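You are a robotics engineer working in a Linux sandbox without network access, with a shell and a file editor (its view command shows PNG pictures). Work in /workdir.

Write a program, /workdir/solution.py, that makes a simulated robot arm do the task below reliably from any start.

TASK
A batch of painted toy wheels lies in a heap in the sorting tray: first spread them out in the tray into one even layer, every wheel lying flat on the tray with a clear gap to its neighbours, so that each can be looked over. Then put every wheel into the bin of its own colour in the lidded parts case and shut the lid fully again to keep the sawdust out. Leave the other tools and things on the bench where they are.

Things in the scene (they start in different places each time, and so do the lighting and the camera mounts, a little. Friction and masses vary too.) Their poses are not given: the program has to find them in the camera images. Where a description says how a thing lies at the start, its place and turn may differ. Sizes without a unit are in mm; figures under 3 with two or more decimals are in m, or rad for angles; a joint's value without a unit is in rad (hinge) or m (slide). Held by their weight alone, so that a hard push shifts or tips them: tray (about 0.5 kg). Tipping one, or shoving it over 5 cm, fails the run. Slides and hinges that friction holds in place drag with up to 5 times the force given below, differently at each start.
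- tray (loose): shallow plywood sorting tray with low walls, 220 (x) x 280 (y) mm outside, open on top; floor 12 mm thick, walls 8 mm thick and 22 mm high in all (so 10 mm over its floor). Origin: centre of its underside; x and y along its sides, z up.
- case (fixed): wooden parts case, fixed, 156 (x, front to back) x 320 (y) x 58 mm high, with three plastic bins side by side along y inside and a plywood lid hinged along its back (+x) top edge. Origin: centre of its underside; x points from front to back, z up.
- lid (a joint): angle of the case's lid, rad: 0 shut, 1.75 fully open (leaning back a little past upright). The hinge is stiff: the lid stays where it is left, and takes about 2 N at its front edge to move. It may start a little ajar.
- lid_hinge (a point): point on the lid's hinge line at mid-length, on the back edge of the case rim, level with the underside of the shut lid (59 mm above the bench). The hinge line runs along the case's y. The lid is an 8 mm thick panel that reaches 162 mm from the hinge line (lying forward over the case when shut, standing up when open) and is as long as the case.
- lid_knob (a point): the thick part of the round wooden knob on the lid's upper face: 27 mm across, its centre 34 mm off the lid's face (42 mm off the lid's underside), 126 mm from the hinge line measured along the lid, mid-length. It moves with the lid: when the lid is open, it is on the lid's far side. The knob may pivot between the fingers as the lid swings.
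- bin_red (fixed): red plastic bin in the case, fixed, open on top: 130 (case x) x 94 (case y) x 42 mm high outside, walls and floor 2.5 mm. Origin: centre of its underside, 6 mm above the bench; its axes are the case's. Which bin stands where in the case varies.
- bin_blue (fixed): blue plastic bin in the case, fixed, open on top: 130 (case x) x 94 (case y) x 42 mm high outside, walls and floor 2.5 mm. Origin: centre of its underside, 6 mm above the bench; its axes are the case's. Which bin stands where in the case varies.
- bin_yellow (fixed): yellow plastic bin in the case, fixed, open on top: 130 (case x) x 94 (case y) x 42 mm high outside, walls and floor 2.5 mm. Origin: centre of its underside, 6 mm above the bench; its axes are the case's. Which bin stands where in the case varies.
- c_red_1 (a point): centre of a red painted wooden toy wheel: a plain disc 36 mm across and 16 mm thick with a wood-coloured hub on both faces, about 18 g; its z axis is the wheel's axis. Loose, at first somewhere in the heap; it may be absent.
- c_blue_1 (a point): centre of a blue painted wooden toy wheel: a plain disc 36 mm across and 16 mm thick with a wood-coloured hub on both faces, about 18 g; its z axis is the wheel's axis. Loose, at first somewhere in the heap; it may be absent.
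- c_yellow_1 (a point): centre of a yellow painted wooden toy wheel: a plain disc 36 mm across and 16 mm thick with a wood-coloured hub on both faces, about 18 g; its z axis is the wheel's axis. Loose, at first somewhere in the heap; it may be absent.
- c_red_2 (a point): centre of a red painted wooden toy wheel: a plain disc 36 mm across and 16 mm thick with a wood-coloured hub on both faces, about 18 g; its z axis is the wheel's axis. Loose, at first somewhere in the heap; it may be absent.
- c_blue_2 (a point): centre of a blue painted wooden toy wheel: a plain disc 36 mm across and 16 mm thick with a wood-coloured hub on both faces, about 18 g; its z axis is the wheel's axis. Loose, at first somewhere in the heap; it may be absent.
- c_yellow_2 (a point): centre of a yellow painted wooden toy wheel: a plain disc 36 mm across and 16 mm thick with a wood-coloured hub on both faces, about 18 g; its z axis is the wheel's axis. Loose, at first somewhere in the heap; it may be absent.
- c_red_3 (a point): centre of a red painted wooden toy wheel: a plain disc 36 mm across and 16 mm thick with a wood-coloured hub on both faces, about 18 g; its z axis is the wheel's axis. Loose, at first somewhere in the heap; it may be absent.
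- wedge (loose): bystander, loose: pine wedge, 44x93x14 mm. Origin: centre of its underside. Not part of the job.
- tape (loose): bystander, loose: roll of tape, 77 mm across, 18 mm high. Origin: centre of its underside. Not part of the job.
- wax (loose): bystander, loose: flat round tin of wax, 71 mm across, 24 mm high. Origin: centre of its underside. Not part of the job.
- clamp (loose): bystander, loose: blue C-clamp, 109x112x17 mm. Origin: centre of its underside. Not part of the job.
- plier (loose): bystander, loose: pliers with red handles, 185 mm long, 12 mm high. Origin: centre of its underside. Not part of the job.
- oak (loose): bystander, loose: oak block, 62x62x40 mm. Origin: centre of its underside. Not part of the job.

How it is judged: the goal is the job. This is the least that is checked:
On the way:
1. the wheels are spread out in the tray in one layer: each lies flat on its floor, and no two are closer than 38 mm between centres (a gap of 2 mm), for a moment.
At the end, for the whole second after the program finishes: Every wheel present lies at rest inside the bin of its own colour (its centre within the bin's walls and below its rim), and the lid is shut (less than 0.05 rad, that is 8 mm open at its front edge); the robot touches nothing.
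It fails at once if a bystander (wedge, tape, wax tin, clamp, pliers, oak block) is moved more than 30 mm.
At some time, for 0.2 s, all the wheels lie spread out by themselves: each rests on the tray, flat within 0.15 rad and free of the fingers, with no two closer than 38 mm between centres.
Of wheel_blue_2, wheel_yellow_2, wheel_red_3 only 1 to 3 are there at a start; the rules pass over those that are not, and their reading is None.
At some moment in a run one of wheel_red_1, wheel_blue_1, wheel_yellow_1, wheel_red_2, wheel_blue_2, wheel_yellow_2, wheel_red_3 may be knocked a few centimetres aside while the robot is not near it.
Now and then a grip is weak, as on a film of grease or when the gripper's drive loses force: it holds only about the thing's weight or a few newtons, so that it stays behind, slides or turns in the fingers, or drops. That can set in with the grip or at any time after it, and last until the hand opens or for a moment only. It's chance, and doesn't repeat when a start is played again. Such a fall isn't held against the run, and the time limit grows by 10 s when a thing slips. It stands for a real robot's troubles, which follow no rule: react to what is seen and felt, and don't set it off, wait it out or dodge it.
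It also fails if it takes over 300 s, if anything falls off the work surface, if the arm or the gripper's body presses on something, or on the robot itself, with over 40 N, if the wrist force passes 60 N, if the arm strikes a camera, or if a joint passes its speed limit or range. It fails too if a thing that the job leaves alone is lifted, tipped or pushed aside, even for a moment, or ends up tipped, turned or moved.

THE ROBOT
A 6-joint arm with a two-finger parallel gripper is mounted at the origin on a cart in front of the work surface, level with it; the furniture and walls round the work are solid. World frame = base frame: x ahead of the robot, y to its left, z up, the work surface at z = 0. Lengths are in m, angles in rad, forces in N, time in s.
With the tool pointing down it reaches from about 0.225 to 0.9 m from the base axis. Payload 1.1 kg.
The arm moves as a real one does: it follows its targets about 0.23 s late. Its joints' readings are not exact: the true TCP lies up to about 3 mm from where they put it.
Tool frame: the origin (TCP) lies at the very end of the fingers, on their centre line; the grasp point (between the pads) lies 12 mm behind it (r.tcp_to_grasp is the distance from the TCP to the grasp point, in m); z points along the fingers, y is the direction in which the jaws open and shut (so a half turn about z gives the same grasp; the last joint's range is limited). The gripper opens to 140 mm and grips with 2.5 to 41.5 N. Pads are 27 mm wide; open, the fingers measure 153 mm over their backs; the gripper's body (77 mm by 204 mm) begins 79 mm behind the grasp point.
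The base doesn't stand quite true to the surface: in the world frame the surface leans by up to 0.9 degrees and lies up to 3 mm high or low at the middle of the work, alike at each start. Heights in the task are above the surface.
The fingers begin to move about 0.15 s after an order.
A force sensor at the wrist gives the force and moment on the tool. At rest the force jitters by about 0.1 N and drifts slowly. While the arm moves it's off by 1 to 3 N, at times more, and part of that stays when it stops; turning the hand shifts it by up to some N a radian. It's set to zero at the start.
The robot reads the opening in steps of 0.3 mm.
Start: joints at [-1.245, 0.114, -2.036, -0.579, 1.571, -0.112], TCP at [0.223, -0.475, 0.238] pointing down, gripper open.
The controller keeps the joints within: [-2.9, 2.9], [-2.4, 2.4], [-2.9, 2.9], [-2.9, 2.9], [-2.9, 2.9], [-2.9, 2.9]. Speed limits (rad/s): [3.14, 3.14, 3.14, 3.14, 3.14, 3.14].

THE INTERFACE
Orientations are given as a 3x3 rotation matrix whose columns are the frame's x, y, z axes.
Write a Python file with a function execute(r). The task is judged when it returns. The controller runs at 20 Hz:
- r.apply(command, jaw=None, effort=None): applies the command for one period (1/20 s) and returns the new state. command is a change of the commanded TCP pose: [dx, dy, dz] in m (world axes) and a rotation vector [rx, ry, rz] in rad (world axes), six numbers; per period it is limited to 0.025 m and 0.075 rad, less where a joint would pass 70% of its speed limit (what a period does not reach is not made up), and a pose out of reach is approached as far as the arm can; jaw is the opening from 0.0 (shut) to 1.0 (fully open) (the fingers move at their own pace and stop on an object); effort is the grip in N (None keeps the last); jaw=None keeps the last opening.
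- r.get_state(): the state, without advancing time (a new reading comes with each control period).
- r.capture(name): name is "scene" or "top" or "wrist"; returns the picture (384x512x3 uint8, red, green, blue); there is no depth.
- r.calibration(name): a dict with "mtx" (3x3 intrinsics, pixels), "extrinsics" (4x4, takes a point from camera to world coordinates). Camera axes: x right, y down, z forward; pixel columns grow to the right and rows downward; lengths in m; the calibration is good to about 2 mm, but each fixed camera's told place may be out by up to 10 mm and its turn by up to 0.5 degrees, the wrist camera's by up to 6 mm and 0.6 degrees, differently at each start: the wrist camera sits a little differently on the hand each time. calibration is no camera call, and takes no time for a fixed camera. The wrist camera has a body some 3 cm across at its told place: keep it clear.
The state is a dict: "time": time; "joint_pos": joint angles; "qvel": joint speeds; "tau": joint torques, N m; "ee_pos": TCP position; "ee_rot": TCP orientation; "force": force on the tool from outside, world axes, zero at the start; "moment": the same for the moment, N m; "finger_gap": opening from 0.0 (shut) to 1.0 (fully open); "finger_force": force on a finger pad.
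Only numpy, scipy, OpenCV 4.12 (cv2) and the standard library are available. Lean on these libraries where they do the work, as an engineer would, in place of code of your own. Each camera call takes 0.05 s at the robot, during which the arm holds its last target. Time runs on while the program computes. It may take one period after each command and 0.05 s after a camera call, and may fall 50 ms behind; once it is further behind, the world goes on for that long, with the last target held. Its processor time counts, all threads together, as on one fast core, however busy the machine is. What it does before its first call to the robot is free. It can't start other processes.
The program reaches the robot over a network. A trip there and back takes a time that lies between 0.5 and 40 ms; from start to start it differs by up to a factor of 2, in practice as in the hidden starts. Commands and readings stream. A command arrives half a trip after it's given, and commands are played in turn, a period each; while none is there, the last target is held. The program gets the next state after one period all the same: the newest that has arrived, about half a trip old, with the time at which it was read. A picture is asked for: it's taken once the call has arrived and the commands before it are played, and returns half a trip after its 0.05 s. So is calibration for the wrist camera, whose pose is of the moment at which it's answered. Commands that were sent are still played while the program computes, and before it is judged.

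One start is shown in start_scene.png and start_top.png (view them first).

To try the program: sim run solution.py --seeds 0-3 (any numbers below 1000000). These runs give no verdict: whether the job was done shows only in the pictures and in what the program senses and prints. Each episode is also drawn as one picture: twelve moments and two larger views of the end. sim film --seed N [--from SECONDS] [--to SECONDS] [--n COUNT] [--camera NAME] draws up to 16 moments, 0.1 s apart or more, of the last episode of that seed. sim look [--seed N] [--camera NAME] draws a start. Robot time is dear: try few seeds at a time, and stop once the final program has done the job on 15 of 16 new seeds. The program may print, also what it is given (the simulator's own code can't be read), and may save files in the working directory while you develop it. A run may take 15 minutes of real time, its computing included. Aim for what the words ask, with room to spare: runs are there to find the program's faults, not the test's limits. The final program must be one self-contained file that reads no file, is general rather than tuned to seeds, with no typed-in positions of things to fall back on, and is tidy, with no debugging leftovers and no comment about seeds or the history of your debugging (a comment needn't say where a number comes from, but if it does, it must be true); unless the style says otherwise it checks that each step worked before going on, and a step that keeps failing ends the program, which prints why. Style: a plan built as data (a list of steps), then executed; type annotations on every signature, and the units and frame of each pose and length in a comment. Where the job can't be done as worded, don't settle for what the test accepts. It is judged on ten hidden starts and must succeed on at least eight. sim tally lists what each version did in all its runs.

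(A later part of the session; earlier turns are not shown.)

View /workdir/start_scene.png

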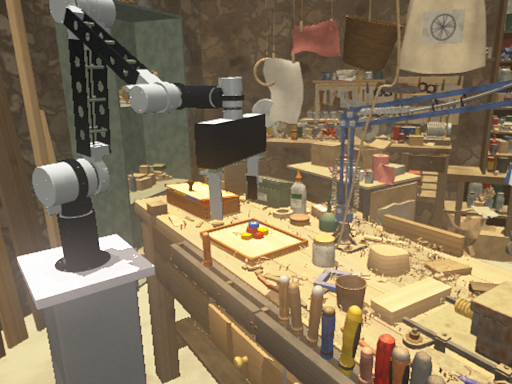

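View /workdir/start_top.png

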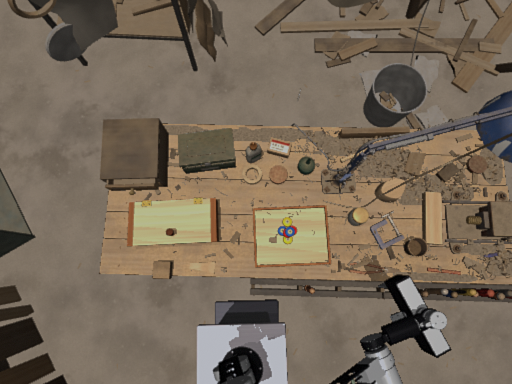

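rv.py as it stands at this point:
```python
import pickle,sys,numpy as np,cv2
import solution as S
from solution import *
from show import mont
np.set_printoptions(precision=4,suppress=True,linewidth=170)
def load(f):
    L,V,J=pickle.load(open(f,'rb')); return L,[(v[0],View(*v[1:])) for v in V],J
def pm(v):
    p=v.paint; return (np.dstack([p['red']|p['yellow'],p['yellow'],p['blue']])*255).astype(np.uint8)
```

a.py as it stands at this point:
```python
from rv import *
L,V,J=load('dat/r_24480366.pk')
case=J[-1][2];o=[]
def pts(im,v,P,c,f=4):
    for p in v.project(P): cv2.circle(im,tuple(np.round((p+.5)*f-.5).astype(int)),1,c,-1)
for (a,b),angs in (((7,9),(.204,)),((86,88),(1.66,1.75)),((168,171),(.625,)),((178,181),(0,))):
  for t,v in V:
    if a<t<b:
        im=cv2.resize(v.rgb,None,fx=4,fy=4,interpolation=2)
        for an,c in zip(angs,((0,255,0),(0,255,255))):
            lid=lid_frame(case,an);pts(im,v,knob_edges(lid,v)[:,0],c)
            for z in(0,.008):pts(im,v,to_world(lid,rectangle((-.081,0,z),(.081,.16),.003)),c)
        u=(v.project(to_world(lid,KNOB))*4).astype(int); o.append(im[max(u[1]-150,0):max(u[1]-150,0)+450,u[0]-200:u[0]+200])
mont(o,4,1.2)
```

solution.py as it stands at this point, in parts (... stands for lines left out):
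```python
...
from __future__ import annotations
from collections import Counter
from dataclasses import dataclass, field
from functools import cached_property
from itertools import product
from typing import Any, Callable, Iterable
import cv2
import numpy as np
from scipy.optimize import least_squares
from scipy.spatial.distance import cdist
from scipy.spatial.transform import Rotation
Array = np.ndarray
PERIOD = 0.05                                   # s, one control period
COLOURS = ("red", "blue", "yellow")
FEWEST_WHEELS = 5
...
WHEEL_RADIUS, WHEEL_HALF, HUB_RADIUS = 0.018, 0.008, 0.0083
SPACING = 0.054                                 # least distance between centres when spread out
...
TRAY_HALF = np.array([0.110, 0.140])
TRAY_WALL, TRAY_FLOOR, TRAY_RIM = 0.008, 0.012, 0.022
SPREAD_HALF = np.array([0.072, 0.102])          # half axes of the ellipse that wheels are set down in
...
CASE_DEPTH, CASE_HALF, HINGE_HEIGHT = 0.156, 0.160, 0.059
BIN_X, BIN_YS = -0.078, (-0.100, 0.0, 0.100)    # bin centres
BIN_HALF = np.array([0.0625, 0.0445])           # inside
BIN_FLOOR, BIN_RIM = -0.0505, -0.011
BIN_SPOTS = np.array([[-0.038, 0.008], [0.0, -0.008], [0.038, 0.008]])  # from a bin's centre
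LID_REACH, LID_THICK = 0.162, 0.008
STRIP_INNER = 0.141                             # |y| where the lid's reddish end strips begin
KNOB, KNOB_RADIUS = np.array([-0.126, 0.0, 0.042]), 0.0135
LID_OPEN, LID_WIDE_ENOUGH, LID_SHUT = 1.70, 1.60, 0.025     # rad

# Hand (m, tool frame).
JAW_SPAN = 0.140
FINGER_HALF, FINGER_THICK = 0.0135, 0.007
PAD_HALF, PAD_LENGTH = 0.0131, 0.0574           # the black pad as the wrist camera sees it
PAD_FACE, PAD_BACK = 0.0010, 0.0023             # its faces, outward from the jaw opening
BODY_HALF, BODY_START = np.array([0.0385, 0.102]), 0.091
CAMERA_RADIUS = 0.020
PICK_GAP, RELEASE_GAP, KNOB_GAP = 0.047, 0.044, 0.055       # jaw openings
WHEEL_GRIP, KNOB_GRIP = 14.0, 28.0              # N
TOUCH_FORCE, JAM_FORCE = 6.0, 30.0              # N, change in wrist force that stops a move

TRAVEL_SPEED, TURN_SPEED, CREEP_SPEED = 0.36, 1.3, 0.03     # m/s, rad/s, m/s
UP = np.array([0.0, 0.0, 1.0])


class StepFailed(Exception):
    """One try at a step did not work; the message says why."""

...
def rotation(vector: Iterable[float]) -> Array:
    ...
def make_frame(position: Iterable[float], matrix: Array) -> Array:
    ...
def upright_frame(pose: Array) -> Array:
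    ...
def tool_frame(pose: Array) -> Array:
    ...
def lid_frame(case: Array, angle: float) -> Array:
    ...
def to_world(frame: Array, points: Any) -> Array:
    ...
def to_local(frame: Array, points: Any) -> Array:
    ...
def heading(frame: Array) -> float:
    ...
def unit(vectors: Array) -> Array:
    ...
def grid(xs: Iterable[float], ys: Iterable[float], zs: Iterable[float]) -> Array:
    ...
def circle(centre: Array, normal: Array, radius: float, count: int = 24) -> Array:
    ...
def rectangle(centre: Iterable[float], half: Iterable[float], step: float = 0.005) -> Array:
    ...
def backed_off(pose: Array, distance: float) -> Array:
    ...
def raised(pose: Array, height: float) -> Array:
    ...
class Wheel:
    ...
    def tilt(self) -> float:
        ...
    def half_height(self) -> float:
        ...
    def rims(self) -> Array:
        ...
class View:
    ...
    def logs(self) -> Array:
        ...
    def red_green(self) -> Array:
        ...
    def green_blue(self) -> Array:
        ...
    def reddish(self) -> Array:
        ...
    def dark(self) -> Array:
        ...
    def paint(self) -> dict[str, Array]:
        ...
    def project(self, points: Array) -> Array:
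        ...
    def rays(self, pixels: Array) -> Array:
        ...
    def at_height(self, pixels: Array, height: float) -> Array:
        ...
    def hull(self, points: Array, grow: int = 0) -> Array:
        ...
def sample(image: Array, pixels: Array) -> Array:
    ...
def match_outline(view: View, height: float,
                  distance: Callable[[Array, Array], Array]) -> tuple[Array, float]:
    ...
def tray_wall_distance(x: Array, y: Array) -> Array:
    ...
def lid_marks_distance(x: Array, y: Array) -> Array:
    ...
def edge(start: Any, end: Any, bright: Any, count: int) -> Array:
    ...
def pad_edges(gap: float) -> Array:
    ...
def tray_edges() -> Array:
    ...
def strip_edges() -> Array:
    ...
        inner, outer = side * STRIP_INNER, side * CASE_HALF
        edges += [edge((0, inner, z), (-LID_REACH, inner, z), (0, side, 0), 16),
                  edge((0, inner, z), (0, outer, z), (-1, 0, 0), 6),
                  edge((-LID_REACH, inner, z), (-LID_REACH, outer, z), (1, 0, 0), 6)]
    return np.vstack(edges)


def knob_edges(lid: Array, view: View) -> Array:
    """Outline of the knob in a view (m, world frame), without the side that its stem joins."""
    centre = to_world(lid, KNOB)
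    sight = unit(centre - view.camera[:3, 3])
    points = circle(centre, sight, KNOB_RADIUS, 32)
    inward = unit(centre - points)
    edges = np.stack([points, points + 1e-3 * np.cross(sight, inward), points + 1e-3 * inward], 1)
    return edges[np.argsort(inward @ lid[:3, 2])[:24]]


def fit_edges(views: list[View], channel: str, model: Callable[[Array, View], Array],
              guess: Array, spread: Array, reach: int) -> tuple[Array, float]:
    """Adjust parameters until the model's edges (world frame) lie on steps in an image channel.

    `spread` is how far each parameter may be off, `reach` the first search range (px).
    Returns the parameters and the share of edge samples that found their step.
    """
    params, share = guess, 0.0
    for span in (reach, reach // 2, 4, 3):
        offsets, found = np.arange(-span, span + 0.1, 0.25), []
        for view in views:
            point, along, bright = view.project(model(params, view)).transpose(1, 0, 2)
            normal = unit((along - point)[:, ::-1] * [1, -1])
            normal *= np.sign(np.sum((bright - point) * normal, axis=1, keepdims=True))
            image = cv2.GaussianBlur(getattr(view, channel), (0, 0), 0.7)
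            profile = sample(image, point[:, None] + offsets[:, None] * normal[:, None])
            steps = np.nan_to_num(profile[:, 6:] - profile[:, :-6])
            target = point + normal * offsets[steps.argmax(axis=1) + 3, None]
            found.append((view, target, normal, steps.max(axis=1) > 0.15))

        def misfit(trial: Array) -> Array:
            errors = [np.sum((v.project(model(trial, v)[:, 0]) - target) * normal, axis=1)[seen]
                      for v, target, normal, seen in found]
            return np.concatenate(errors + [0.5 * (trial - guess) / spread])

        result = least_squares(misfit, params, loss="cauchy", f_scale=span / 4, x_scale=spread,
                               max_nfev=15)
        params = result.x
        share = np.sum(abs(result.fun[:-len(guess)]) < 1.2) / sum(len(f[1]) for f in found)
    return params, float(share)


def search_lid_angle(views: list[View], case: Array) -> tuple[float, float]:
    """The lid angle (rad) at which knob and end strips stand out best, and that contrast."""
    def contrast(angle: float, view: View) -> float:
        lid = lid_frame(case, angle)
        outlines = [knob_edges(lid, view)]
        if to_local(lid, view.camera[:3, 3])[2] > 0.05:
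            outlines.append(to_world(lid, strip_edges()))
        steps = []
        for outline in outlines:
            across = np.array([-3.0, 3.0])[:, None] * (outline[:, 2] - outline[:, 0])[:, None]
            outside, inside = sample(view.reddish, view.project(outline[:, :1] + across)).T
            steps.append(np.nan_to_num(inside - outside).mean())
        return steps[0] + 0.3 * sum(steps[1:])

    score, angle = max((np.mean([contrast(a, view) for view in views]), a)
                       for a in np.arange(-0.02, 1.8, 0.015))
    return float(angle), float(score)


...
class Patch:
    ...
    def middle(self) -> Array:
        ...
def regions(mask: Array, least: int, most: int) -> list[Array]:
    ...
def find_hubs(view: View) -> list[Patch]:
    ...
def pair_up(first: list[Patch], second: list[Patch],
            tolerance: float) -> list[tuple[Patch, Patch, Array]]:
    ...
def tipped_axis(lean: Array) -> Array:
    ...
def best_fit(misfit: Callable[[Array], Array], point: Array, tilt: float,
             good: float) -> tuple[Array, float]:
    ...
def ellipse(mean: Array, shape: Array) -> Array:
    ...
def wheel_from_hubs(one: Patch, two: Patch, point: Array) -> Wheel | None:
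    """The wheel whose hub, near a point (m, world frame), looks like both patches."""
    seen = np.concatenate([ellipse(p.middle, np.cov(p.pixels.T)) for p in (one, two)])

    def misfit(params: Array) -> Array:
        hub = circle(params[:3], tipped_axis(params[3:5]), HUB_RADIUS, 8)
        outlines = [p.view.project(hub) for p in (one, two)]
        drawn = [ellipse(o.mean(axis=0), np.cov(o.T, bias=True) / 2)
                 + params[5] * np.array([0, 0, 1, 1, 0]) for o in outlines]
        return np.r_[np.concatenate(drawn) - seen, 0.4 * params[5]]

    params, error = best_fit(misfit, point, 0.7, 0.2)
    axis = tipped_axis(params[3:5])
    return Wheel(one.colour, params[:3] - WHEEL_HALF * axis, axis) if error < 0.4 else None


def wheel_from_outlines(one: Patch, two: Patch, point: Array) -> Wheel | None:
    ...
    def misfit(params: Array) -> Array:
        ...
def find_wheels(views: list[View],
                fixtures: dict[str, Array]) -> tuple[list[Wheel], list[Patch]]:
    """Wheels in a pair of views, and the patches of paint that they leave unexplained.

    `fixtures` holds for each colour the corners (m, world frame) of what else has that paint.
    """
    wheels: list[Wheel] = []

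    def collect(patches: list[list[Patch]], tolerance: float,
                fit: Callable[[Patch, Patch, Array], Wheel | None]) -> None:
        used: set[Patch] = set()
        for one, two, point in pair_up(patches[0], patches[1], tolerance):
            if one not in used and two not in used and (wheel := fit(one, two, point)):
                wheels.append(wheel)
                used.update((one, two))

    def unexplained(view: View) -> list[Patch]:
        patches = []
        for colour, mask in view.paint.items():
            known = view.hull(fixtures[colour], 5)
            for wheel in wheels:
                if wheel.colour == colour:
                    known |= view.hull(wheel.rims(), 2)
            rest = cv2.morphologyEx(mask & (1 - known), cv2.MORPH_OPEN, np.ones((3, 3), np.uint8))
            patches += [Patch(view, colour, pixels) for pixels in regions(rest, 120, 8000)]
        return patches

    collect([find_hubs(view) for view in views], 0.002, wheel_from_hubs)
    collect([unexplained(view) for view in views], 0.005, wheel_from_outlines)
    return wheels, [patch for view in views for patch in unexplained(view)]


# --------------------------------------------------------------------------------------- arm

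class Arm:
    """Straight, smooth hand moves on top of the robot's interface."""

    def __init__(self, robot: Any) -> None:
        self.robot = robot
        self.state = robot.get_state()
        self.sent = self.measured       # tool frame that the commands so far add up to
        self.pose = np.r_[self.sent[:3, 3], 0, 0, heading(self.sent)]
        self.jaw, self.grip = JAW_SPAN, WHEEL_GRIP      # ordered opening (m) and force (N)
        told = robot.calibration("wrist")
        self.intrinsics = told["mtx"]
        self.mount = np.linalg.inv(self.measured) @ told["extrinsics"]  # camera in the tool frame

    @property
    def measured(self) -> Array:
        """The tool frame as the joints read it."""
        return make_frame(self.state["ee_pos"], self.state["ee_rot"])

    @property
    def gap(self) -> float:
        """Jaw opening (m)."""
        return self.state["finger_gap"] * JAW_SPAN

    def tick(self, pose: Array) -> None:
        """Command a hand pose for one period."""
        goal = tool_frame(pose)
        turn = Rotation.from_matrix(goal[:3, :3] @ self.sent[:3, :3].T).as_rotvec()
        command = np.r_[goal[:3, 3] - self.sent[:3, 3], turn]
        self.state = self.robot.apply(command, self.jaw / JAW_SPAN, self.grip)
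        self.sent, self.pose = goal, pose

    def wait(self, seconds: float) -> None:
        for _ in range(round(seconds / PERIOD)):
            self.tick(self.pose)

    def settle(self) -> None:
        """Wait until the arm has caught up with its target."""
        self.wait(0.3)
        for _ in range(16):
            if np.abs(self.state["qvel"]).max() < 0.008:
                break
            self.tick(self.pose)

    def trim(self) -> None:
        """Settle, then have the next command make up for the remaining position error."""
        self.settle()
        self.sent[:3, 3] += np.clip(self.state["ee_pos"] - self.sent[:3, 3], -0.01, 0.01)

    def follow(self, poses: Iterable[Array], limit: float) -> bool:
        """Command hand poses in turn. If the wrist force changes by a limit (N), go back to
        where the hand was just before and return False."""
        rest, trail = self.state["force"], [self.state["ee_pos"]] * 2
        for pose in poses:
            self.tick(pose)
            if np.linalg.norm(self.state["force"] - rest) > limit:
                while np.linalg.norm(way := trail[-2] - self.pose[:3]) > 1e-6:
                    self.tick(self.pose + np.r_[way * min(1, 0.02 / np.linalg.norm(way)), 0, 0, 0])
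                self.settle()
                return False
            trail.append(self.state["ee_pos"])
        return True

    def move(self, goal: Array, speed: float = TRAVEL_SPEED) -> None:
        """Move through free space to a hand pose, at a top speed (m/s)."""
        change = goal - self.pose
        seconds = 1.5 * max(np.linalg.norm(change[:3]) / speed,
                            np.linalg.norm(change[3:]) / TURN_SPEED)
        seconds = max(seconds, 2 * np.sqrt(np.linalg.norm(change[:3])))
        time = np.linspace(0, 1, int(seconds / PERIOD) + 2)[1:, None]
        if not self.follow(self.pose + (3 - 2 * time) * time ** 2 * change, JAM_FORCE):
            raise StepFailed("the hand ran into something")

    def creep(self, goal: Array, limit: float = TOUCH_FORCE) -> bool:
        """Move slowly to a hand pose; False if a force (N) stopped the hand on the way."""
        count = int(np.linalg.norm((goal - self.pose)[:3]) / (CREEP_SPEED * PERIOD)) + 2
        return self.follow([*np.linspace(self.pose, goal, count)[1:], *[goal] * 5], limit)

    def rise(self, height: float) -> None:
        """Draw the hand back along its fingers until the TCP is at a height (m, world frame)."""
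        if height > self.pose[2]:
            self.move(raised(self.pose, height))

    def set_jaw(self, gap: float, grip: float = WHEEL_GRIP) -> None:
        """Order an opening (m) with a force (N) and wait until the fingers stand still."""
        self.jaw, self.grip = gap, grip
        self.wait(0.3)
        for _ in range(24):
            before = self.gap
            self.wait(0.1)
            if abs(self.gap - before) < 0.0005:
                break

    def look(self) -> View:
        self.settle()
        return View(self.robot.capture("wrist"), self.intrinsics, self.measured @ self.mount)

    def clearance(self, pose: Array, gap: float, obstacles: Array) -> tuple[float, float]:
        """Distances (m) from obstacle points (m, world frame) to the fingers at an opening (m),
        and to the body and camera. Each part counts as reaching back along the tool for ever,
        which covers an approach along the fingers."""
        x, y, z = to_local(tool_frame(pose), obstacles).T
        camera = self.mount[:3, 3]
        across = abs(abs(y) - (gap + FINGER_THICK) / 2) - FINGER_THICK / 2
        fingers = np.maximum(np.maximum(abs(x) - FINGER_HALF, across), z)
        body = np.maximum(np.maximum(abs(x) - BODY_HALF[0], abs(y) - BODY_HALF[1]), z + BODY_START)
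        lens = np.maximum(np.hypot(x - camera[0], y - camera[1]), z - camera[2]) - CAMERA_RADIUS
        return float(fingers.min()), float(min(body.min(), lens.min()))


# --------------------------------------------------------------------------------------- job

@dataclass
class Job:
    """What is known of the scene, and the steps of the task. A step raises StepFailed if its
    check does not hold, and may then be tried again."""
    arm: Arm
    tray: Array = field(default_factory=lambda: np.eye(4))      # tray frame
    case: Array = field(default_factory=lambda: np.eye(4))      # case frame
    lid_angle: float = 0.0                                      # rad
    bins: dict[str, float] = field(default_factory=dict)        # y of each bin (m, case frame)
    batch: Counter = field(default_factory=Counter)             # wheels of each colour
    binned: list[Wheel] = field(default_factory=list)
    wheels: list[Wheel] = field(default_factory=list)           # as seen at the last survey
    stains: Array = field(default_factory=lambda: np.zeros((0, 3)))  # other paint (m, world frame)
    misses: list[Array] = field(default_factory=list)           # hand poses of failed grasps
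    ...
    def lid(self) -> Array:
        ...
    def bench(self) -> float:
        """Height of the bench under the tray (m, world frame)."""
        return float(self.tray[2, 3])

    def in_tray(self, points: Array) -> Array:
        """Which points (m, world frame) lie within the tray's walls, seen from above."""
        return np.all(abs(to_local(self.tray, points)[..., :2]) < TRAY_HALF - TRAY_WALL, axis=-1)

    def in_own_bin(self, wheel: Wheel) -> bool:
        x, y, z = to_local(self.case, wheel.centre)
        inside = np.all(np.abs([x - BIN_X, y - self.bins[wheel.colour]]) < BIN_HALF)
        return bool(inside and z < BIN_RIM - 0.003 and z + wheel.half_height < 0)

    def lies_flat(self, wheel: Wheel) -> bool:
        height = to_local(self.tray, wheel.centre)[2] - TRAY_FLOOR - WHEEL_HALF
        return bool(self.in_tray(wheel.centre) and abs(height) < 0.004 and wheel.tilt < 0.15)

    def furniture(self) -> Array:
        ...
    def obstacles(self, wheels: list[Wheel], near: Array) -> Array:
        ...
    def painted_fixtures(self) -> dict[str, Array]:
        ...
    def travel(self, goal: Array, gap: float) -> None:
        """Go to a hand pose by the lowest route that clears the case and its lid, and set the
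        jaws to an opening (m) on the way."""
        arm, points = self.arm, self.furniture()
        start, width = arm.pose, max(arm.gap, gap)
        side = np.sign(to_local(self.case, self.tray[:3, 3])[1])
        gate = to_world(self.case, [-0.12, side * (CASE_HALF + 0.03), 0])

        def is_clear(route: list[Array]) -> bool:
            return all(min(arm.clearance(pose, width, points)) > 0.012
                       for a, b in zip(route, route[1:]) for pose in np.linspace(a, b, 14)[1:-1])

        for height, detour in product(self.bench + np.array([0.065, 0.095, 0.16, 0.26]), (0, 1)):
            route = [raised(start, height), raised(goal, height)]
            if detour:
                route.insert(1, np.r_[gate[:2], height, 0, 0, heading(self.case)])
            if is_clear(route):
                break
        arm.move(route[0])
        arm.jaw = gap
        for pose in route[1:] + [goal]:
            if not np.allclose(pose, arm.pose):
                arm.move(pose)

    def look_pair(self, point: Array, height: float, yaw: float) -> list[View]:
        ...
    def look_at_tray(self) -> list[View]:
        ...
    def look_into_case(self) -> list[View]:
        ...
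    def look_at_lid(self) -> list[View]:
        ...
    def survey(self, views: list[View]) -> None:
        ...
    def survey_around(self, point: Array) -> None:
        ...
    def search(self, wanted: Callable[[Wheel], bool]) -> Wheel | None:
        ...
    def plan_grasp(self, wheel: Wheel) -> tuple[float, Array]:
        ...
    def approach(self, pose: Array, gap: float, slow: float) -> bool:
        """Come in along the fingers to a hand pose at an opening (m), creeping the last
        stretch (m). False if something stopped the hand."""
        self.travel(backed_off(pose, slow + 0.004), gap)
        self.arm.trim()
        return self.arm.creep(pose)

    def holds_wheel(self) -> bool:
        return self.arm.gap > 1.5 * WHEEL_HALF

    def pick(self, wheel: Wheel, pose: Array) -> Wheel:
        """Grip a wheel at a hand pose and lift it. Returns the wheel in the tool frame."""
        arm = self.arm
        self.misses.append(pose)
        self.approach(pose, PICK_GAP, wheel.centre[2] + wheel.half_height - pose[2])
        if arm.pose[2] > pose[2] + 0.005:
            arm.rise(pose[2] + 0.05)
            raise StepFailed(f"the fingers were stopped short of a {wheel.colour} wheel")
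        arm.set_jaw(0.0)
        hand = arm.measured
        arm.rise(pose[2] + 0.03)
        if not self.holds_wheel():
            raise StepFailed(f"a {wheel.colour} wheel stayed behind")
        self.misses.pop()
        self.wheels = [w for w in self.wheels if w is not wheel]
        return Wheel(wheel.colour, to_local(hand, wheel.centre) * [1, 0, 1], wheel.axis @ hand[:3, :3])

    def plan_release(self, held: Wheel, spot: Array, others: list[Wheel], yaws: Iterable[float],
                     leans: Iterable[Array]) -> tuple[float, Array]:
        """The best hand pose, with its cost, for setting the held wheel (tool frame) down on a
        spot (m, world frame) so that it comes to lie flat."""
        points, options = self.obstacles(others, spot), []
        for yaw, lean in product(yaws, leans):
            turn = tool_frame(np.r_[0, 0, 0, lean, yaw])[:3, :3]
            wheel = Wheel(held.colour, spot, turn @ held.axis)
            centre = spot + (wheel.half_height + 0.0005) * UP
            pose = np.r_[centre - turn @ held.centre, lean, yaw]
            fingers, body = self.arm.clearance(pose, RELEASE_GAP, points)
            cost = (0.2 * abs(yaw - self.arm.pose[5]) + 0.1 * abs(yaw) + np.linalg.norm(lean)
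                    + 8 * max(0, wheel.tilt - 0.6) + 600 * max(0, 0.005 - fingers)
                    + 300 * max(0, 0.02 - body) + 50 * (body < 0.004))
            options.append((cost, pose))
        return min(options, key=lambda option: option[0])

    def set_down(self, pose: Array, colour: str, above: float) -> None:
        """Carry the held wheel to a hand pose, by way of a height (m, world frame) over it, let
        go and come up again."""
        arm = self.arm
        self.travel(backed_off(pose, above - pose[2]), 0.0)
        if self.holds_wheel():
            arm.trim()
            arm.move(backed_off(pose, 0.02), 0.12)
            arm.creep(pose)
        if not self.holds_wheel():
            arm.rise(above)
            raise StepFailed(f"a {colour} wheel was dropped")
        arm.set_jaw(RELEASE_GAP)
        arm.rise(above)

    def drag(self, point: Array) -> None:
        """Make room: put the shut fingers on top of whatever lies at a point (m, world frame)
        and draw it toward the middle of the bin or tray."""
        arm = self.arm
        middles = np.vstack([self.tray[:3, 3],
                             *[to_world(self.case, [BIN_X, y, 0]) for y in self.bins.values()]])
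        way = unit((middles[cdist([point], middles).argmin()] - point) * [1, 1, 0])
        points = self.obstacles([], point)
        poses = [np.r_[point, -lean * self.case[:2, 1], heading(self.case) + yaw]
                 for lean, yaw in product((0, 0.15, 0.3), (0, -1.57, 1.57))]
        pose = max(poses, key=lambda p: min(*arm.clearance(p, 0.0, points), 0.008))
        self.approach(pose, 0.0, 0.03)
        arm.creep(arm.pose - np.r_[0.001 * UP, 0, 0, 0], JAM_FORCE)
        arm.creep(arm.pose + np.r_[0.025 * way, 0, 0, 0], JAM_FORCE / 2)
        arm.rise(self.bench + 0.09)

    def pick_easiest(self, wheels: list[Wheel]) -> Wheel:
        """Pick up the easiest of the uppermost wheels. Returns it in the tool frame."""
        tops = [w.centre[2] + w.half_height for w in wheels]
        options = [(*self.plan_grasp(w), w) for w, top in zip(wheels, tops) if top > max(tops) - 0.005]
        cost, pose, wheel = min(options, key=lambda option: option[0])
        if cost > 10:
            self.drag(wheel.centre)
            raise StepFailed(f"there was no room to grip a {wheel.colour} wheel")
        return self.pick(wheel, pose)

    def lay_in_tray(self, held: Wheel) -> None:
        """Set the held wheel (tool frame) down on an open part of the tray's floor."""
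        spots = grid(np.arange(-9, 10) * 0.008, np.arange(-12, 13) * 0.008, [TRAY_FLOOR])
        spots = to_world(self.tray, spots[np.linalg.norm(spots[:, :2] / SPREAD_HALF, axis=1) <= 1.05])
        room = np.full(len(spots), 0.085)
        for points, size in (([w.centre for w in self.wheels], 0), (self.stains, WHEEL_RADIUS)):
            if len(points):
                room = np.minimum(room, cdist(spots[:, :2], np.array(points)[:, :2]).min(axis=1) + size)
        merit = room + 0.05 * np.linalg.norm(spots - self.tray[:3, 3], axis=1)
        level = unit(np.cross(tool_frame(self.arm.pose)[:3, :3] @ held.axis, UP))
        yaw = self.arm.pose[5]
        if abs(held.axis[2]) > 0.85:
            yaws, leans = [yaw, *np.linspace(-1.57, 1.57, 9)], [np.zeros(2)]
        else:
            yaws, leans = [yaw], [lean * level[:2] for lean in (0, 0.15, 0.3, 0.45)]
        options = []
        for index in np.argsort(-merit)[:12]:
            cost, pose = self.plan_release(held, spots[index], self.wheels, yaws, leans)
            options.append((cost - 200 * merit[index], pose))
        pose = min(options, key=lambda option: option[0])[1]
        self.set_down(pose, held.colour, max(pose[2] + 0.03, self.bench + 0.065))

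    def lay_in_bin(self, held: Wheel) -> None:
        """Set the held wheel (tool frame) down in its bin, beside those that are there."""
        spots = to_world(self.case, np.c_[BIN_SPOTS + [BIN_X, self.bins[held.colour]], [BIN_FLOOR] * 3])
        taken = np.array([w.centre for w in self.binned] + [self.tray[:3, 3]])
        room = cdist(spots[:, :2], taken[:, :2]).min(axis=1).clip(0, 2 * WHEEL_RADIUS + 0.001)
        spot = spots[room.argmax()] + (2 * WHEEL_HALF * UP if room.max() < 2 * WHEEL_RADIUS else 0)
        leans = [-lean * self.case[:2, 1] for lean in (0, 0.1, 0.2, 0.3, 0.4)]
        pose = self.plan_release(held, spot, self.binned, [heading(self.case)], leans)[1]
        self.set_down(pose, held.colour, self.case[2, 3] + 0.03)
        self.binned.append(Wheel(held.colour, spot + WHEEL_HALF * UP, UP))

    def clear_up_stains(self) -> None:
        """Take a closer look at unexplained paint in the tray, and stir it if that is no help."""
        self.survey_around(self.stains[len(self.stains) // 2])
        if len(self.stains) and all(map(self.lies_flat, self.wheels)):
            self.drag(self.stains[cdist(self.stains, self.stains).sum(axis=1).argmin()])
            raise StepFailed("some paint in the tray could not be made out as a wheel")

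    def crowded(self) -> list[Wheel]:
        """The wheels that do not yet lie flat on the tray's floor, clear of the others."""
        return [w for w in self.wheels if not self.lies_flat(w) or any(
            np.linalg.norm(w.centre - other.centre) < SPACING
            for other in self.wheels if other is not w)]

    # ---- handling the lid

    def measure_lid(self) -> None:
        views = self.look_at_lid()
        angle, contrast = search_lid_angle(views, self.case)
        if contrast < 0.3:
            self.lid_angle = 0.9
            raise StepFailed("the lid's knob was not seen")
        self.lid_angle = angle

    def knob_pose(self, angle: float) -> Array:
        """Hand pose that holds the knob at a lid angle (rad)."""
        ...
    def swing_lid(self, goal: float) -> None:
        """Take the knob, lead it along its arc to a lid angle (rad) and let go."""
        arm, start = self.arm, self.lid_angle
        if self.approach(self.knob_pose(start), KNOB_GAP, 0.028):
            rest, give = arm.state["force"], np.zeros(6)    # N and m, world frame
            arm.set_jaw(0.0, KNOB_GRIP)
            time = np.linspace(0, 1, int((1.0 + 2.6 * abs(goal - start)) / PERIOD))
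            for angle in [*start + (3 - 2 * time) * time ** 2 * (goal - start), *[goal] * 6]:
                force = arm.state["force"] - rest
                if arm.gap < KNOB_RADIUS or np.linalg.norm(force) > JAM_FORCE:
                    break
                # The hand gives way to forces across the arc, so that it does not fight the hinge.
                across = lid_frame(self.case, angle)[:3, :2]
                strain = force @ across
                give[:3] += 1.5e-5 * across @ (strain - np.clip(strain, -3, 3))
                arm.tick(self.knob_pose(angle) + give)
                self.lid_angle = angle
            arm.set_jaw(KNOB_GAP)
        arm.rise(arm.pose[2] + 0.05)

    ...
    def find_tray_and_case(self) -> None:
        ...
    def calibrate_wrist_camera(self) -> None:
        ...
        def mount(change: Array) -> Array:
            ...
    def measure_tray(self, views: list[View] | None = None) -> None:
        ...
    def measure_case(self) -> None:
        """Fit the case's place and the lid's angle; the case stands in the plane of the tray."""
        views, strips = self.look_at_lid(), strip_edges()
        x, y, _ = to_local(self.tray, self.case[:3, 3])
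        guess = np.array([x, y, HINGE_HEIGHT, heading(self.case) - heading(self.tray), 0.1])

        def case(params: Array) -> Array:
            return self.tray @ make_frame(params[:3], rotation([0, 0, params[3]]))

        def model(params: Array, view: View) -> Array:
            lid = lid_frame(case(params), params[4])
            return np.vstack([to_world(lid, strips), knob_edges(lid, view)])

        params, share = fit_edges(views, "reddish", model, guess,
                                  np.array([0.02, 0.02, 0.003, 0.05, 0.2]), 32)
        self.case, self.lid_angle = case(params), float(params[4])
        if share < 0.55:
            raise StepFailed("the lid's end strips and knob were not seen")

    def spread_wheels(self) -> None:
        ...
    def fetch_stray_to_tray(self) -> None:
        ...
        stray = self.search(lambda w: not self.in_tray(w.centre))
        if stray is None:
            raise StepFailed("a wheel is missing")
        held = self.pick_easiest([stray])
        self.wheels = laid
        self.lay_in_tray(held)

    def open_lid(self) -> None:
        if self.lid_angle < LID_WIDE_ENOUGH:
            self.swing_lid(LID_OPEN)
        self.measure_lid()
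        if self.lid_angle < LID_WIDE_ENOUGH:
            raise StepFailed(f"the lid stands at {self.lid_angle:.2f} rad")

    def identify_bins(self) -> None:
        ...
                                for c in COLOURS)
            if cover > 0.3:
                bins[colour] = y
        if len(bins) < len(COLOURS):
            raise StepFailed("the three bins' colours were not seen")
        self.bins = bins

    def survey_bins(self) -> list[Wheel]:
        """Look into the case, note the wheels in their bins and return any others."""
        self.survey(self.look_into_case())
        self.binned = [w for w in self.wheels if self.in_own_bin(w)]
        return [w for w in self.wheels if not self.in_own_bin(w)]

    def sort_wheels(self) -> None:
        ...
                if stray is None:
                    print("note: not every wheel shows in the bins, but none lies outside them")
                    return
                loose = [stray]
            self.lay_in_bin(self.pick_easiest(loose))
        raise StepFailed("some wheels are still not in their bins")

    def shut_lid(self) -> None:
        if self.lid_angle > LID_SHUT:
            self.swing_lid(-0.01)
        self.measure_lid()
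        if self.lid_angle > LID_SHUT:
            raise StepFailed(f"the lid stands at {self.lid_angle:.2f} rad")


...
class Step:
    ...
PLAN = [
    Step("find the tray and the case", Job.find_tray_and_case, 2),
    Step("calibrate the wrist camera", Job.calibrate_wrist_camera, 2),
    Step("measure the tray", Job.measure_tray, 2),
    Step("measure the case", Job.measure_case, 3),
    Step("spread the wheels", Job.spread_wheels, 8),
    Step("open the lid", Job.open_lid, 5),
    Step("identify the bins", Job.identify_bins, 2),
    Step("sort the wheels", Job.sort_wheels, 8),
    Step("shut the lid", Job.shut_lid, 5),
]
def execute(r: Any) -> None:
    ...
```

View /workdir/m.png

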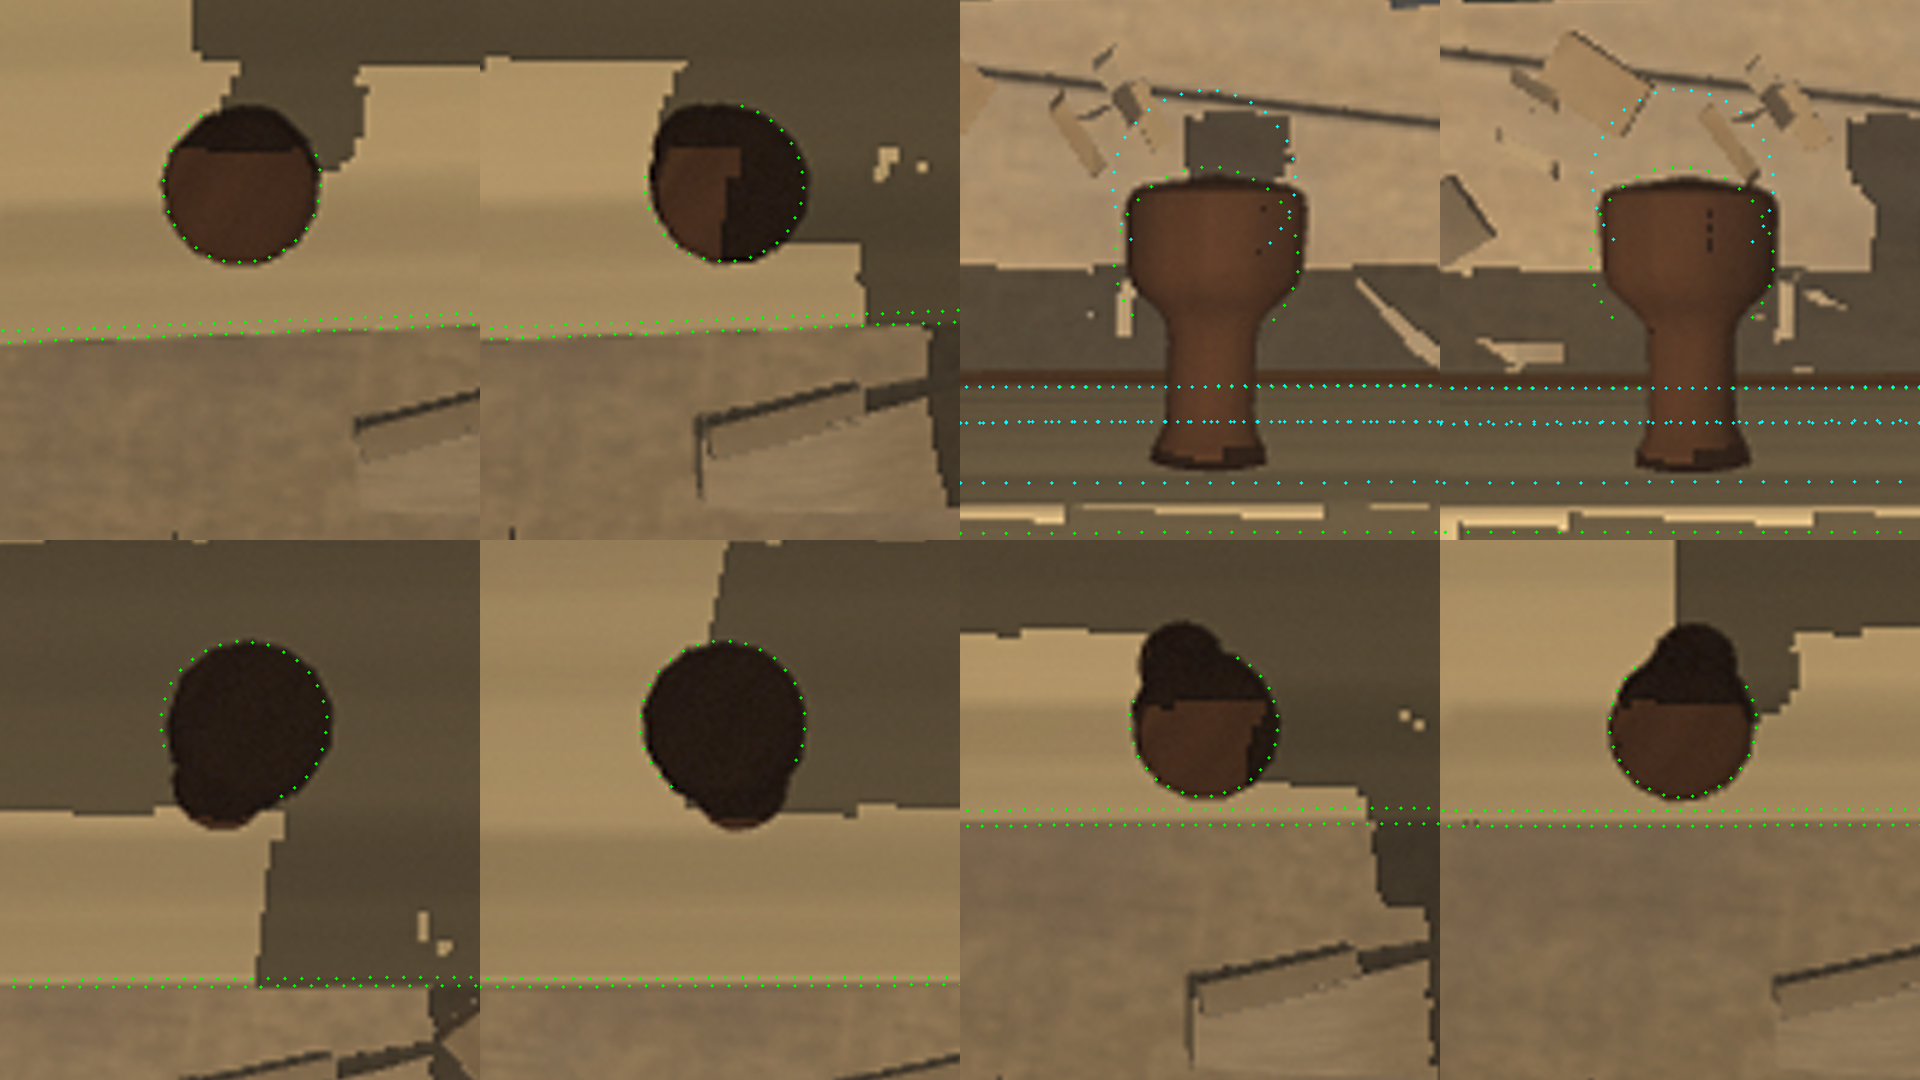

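```bash
cd /workdir; python3 - <<'E'
s=open('solution.py').read()
def rep(a,b):
    global s
    assert s.count(a)==1,(s.count(a),a); s=s.replace(a,b)
def between(a,b,new):
    global s
    i=s.index(a);j=s.index(b,i); s=s[:i]+new+s[j:]
rep('''LID_OPEN, LID_WIDE_ENOUGH, LID_SHUT = 1.70, 1.60, 0.025     # rad
''','''KNOB_RINGS = np.array([[0.0503, 0.003], [0.048, 0.013], [0.045, 0.0135], [0.038, 0.0126],
                       [0.0335, 0.010]])        # the profile of its head: z and radius
LID_OPEN, LID_WIDE_ENOUGH = 1.68, 1.57          # rad: where it is led to, and what is accepted
LID_PRESSED, LID_SHUT = -0.03, 0.025            # rad: likewise; led a little past shut to seat it
''')
between('def knob_edges','def fit_edges','''def knob_edges(lid: Array, view: View) -> Array:
    """Outline of the knob in a view (m, world frame), without the side that its stem joins."""
    sight = unit(KNOB - to_local(lid, view.camera[:3, 3]))
    outward = circle(np.zeros(3), sight, 1.0, 32)
    outward = outward[np.sort(np.argsort(-outward[:, 2])[:24])]
    heights, radii = KNOB_RINGS.T
    sideways = outward * [1, 1, 0]
    ring = np.argmax(outward[:, 2:] * heights + np.linalg.norm(sideways, axis=1)[:, None] * radii, 1)
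    points = KNOB * [1, 1, 0] + heights[ring, None] * UP + radii[ring, None] * unit(sideways)
    return to_world(lid, np.stack([points, points + 1e-3 * np.cross(sight, outward),
                                   points - 1e-3 * outward], axis=1))


''')
rep("np.arange(-0.02, 1.8, 0.015)","np.arange(-0.05, 1.8, 0.01)")
rep('''    axis = tipped_axis(params[3:5])
    return Wheel(one.colour, params[:3] - WHEEL_HALF''','''    axis = tipped_axis(params[3:5])
    if axis[2] > np.cos(0.22):      # a hub seen nearly face on does not show so small a tilt
        axis = UP
    return Wheel(one.colour, params[:3] - WHEEL_HALF''')
rep('''    misses: list[Array]''','''    held: Wheel | None = None                                   # the gripped wheel, tool frame
    misses: list[Array]''')
rep("abs(height) < 0.004 and","abs(height) < 0.0035 and")
rep('''    def in_own_bin(''','''    def in_case(self, point: Array) -> bool:
        """Whether a point (m, world frame) lies within the case's outline, seen from above."""
        x, y, _ = to_local(self.case, point)
        return bool(-CASE_DEPTH < x < 0 and abs(y) < CASE_HALF)

    def in_own_bin(''')
rep('''        self.travel(backed_off(pose, slow + 0.004), gap)
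''','''        self.travel(raised(backed_off(pose, slow + 0.025), self.bench + LOW_CARRY), gap)
        self.arm.move(backed_off(pose, slow + 0.004))
''')
rep("np.array([0.065, 0.095, 0.16, 0.26]), (0, 1))","np.array([LOW_CARRY, CASE_CARRY, 0.16, 0.26]),\n                                      (False, True))")
rep("TRAVEL_SPEED, TURN","LOW_CARRY, CASE_CARRY = 0.065, 0.095           # m, TCP over the bench: over the tray, over the case\nTRAVEL_SPEED, TURN")
between("    def pick(self","    def plan_release",'''    def pick(self, wheel: Wheel, pose: Array) -> None:
        """Grip a wheel at a hand pose and lift it."""
        arm, above = self.arm, max(pose[2] + 0.03, self.bench + LOW_CARRY)
        self.misses.append(pose)
        self.approach(pose, PICK_GAP, wheel.centre[2] + wheel.half_height - pose[2])
        if arm.pose[2] > pose[2] + 0.005:
            arm.rise(above)
            raise StepFailed(f"the fingers were stopped short of a {wheel.colour} wheel")
        arm.set_jaw(0.0)
        hand = arm.measured
        arm.rise(above)
        if not self.holds_wheel():
            raise StepFailed(f"a {wheel.colour} wheel stayed behind")
        self.misses.pop()
        self.wheels = [w for w in self.wheels if w is not wheel]
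        centre = to_local(hand, wheel.centre) * [1, 0, 1]       # the jaws centre the wheel
        self.held = Wheel(wheel.colour, centre, wheel.axis @ hand[:3, :3])

''')
between("    def set_down","    def drag",'''    def set_down(self, pose: Array, colour: str, above: float) -> None:
        """Carry the held wheel to a hand pose, by way of a height (m, world frame) over it, let
        go and come up again."""
        arm = self.arm
        if self.holds_wheel():
            self.travel(raised(pose, above), 0.0)
            arm.trim()
        if self.holds_wheel():
            arm.move(backed_off(pose, 0.02), 0.15)
            arm.creep(pose)
        self.held, arrived = None, self.holds_wheel()
        if arrived:
            arm.set_jaw(RELEASE_GAP)
        arm.rise(above)
        if not arrived:
            raise StepFailed(f"a {colour} wheel slipped from the fingers")

''')
rep("arm.rise(self.bench + 0.09)","arm.rise(self.bench + CASE_CARRY)")
rep('''-> Wheel:
        """Pick up the easiest of the uppermost wheels. Returns it in the tool frame."""''','''-> None:
        """Pick up the easiest of the uppermost wheels."""''')
rep("        return self.pick(wheel, pose)","        self.pick(wheel, pose)")
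rep("self.bench + 0.065))","self.bench + LOW_CARRY))")
rep("self.case[2, 3] + 0.03)","self.bench + CASE_CARRY)")
between("    def clear_up_stains","    def crowded",'''    def clear_up_stains(self) -> None:
        """Look at each unexplained patch of paint in the tray from right above, add the wheels
        found there to the survey, and stir what still cannot be made out."""
        wheels, stains = self.wheels, self.stains
        while len(stains):
            patch = cdist(stains[:1], stains)[0] < 2.5 * WHEEL_RADIUS
            point = stains[patch].mean(axis=0)
            self.survey_around(point)
            wheels = self.wheels + [w for w in wheels if all(
                np.linalg.norm(w.centre - new.centre) > 0.012 for new in self.wheels)]
            left = self.stains[cdist([point], self.stains)[0] < 1.5 * WHEEL_RADIUS]
            if len(left) > 15:
                if all(map(self.lies_flat, wheels)):
                    self.drag(left.mean(axis=0))
                    raise StepFailed("some paint in the tray could not be made out as a wheel")
                break
            stains = stains[~patch]
        self.wheels, self.stains = wheels, stains

''')
rep("1.5e-5 * across","3.5e-5 * across")
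between("        params, share = fit_edges(views, \"reddish\", model","    def open_lid",'''        spread = np.array([0.02, 0.02, 0.003, 0.05, 0.2])
        fits = [fit_edges(views, "reddish", model, np.r_[guess, angle], spread, 32)
                for angle in (0.0, 0.15, 0.3)]
        params, share = max(fits, key=lambda fit: fit[1])
        self.case, self.lid_angle = case(params), float(params[4])
        if share < 0.5:
            raise StepFailed("the lid's end strips and knob were not seen")

    def spread_wheels(self) -> None:
        for _ in range(12):
            if self.held:
                self.lay_in_tray(self.held)
            views = self.look_at_tray()
            self.measure_tray(views)
            self.survey(views)
            self.batch |= Counter(w.colour for w in self.wheels)
            if len(self.stains) and not self.crowded():
                self.clear_up_stains()
            if crowded := self.crowded():
                self.pick_easiest(crowded)
                continue
            laid = self.wheels
            if len(laid) < max(self.batch.total(), FEWEST_WHEELS):
                if stray := self.search(lambda w: not self.in_tray(w.centre)):
                    self.pick_easiest([stray])
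                    self.wheels = laid
                    continue
                if len(laid) < FEWEST_WHEELS:
                    raise StepFailed("a wheel is missing")
                print("note: the tray holds fewer wheels than were counted, but none lies near it")
            self.batch = Counter(w.colour for w in laid)
            return
        raise StepFailed("the wheels are still not spread out")

''')
rep("heading(self.case) - heading(self.tray), 0.1])","heading(self.case) - heading(self.tray)])")
between("    def survey_bins","    def shut_lid",'''    def loose_at_case(self) -> list[Wheel]:
        """Look into the case, note the wheels in their bins and return the others about it."""
        self.survey(self.look_into_case())
        self.binned = [w for w in self.wheels if self.in_own_bin(w)]
        return [w for w in self.wheels if not self.in_own_bin(w) and not self.in_tray(w.centre)]

    def loose_at_tray(self) -> list[Wheel]:
        """Look at the tray and return the wheels in and about it."""
        self.survey(self.look_at_tray())
        if len(self.stains) and all(self.in_case(w.centre) for w in self.wheels):
            self.clear_up_stains()
        return [w for w in self.wheels if not self.in_case(w.centre)]

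    def sort_wheels(self) -> None:
        if not self.held and (loose := self.loose_at_case()):
            self.pick_easiest(loose)
        for _ in range(12):
            if self.held:
                self.lay_in_bin(self.held)
            if loose := self.loose_at_tray() or self.loose_at_case():
                self.pick_easiest(loose)
                continue
            if self.batch - Counter(w.colour for w in self.binned):
                if stray := self.search(lambda w: not self.in_own_bin(w)):
                    self.pick_easiest([stray])
                    continue
                print("note: not every wheel shows in the bins, but none was seen outside them")
            return
        raise StepFailed("some wheels are still not in their bins")

''')
rep("self.swing_lid(-0.01)","self.swing_lid(LID_PRESSED)")
open('solution.py','w').write(s)
E
python3 off.py | grep -v bf
cat > a.py <<'E'
from rv import *
L,V,J=load('dat/r_24480366.pk')
j=Job(None);j.tray=J[0][1];j.case=J[0][2]
vs=lambda a,b:[v for t,v in V if a<t<b]
j.look_at_lid=lambda:vs(7,9);j.measure_case();print(j.case[:3,3],j.lid_angle);c=j.case
for a in((7,9),(86,88),(168,171),(178,181)):print(search_lid_angle(vs(*a),c))
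j.look_at_lid=lambda:vs(178,181);j.measure_case();print(j.case[:3,3],j.lid_angle)
E
python3 a.py
```

```text
dat/p2_1799223862.160.pk
  fit dark [ 0.0008 -0.0028  0.0007 -0.0012 -0.0051 -0.0021] 1.0 0.03
  fit reddish [-0.0078 -0.0073 -0.001  -0.0062 -0.0139  0.012 ] 0.97 0.03
  fit reddish [0.1426 0.3585 0.0622 0.0214 0.1885] 0.78 0.07
  fit reddish [0.1426 0.3585 0.0623 0.0214 0.1874] 0.77 0.06
  fit reddish [0.1426 0.3585 0.0623 0.0212 0.188 ] 0.76 0.06
(0.21000000000000008, 0.6206756234169006)
0.1186976432800293 495
blue [-0.012   0.0593  0.0524] 0.0
dat/p2_1799223862.481.pk
  fit dark [ 0.0054 -0.001  -0.0033  0.0069 -0.0006 -0.0025] 1.0 0.03
  fit reddish [ 0.0145  0.0018 -0.0008 -0.0015 -0.0105  0.0127] 0.91 0.03
  fit reddish [0.0665 0.3447 0.0601 0.0554 0.0119] 0.91 0.06
  fit reddish [0.0664 0.3447 0.0601 0.0555 0.0116] 0.92 0.06
  fit reddish [0.0665 0.3447 0.06   0.0555 0.0125] 0.91 0.07
(0.020000000000000004, 1.2833003997802734)
0.13264775276184082 588
red [-0.0316  0.0148  0.0195] 0.0
red [0.0119 0.0166 0.0358] 0.0
dat/p2_1799223863.137.pk
  fit dark [-0.0007 -0.0009 -0.0059 -0.0067  0.0005  0.0036] 0.99 0.03
  fit reddish [ 0.0137 -0.0043 -0.0017 -0.0076 -0.0103  0.01  ] 0.87 0.03
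  fit reddish [0.0696 0.5464 0.0666 0.2515 0.1721] 0.8 0.07
  fit reddish [0.0697 0.5464 0.0667 0.2514 0.1721] 0.8 0.07
  fit reddish [0.0696 0.5464 0.0666 0.2516 0.1726] 0.81 0.06
(0.17000000000000004, 1.1342403888702393)
0.08637881278991699 528
yellow [ 0.0084 -0.0725  0.0209] 0.0
blue [-0.0074 -0.0254  0.0527] 0.0
[0.6281 0.1541 0.0608] 0.2077228559759833
(0.20000000000000007, 1.1699767112731934)
(1.6800000000000004, 0.9598825573921204)
(0.6100000000000001, 1.104262351989746)
(-0.019999999999999997, 1.2171542644500732)
[0.6282 0.1544 0.0602] -0.0015694979039967485
```

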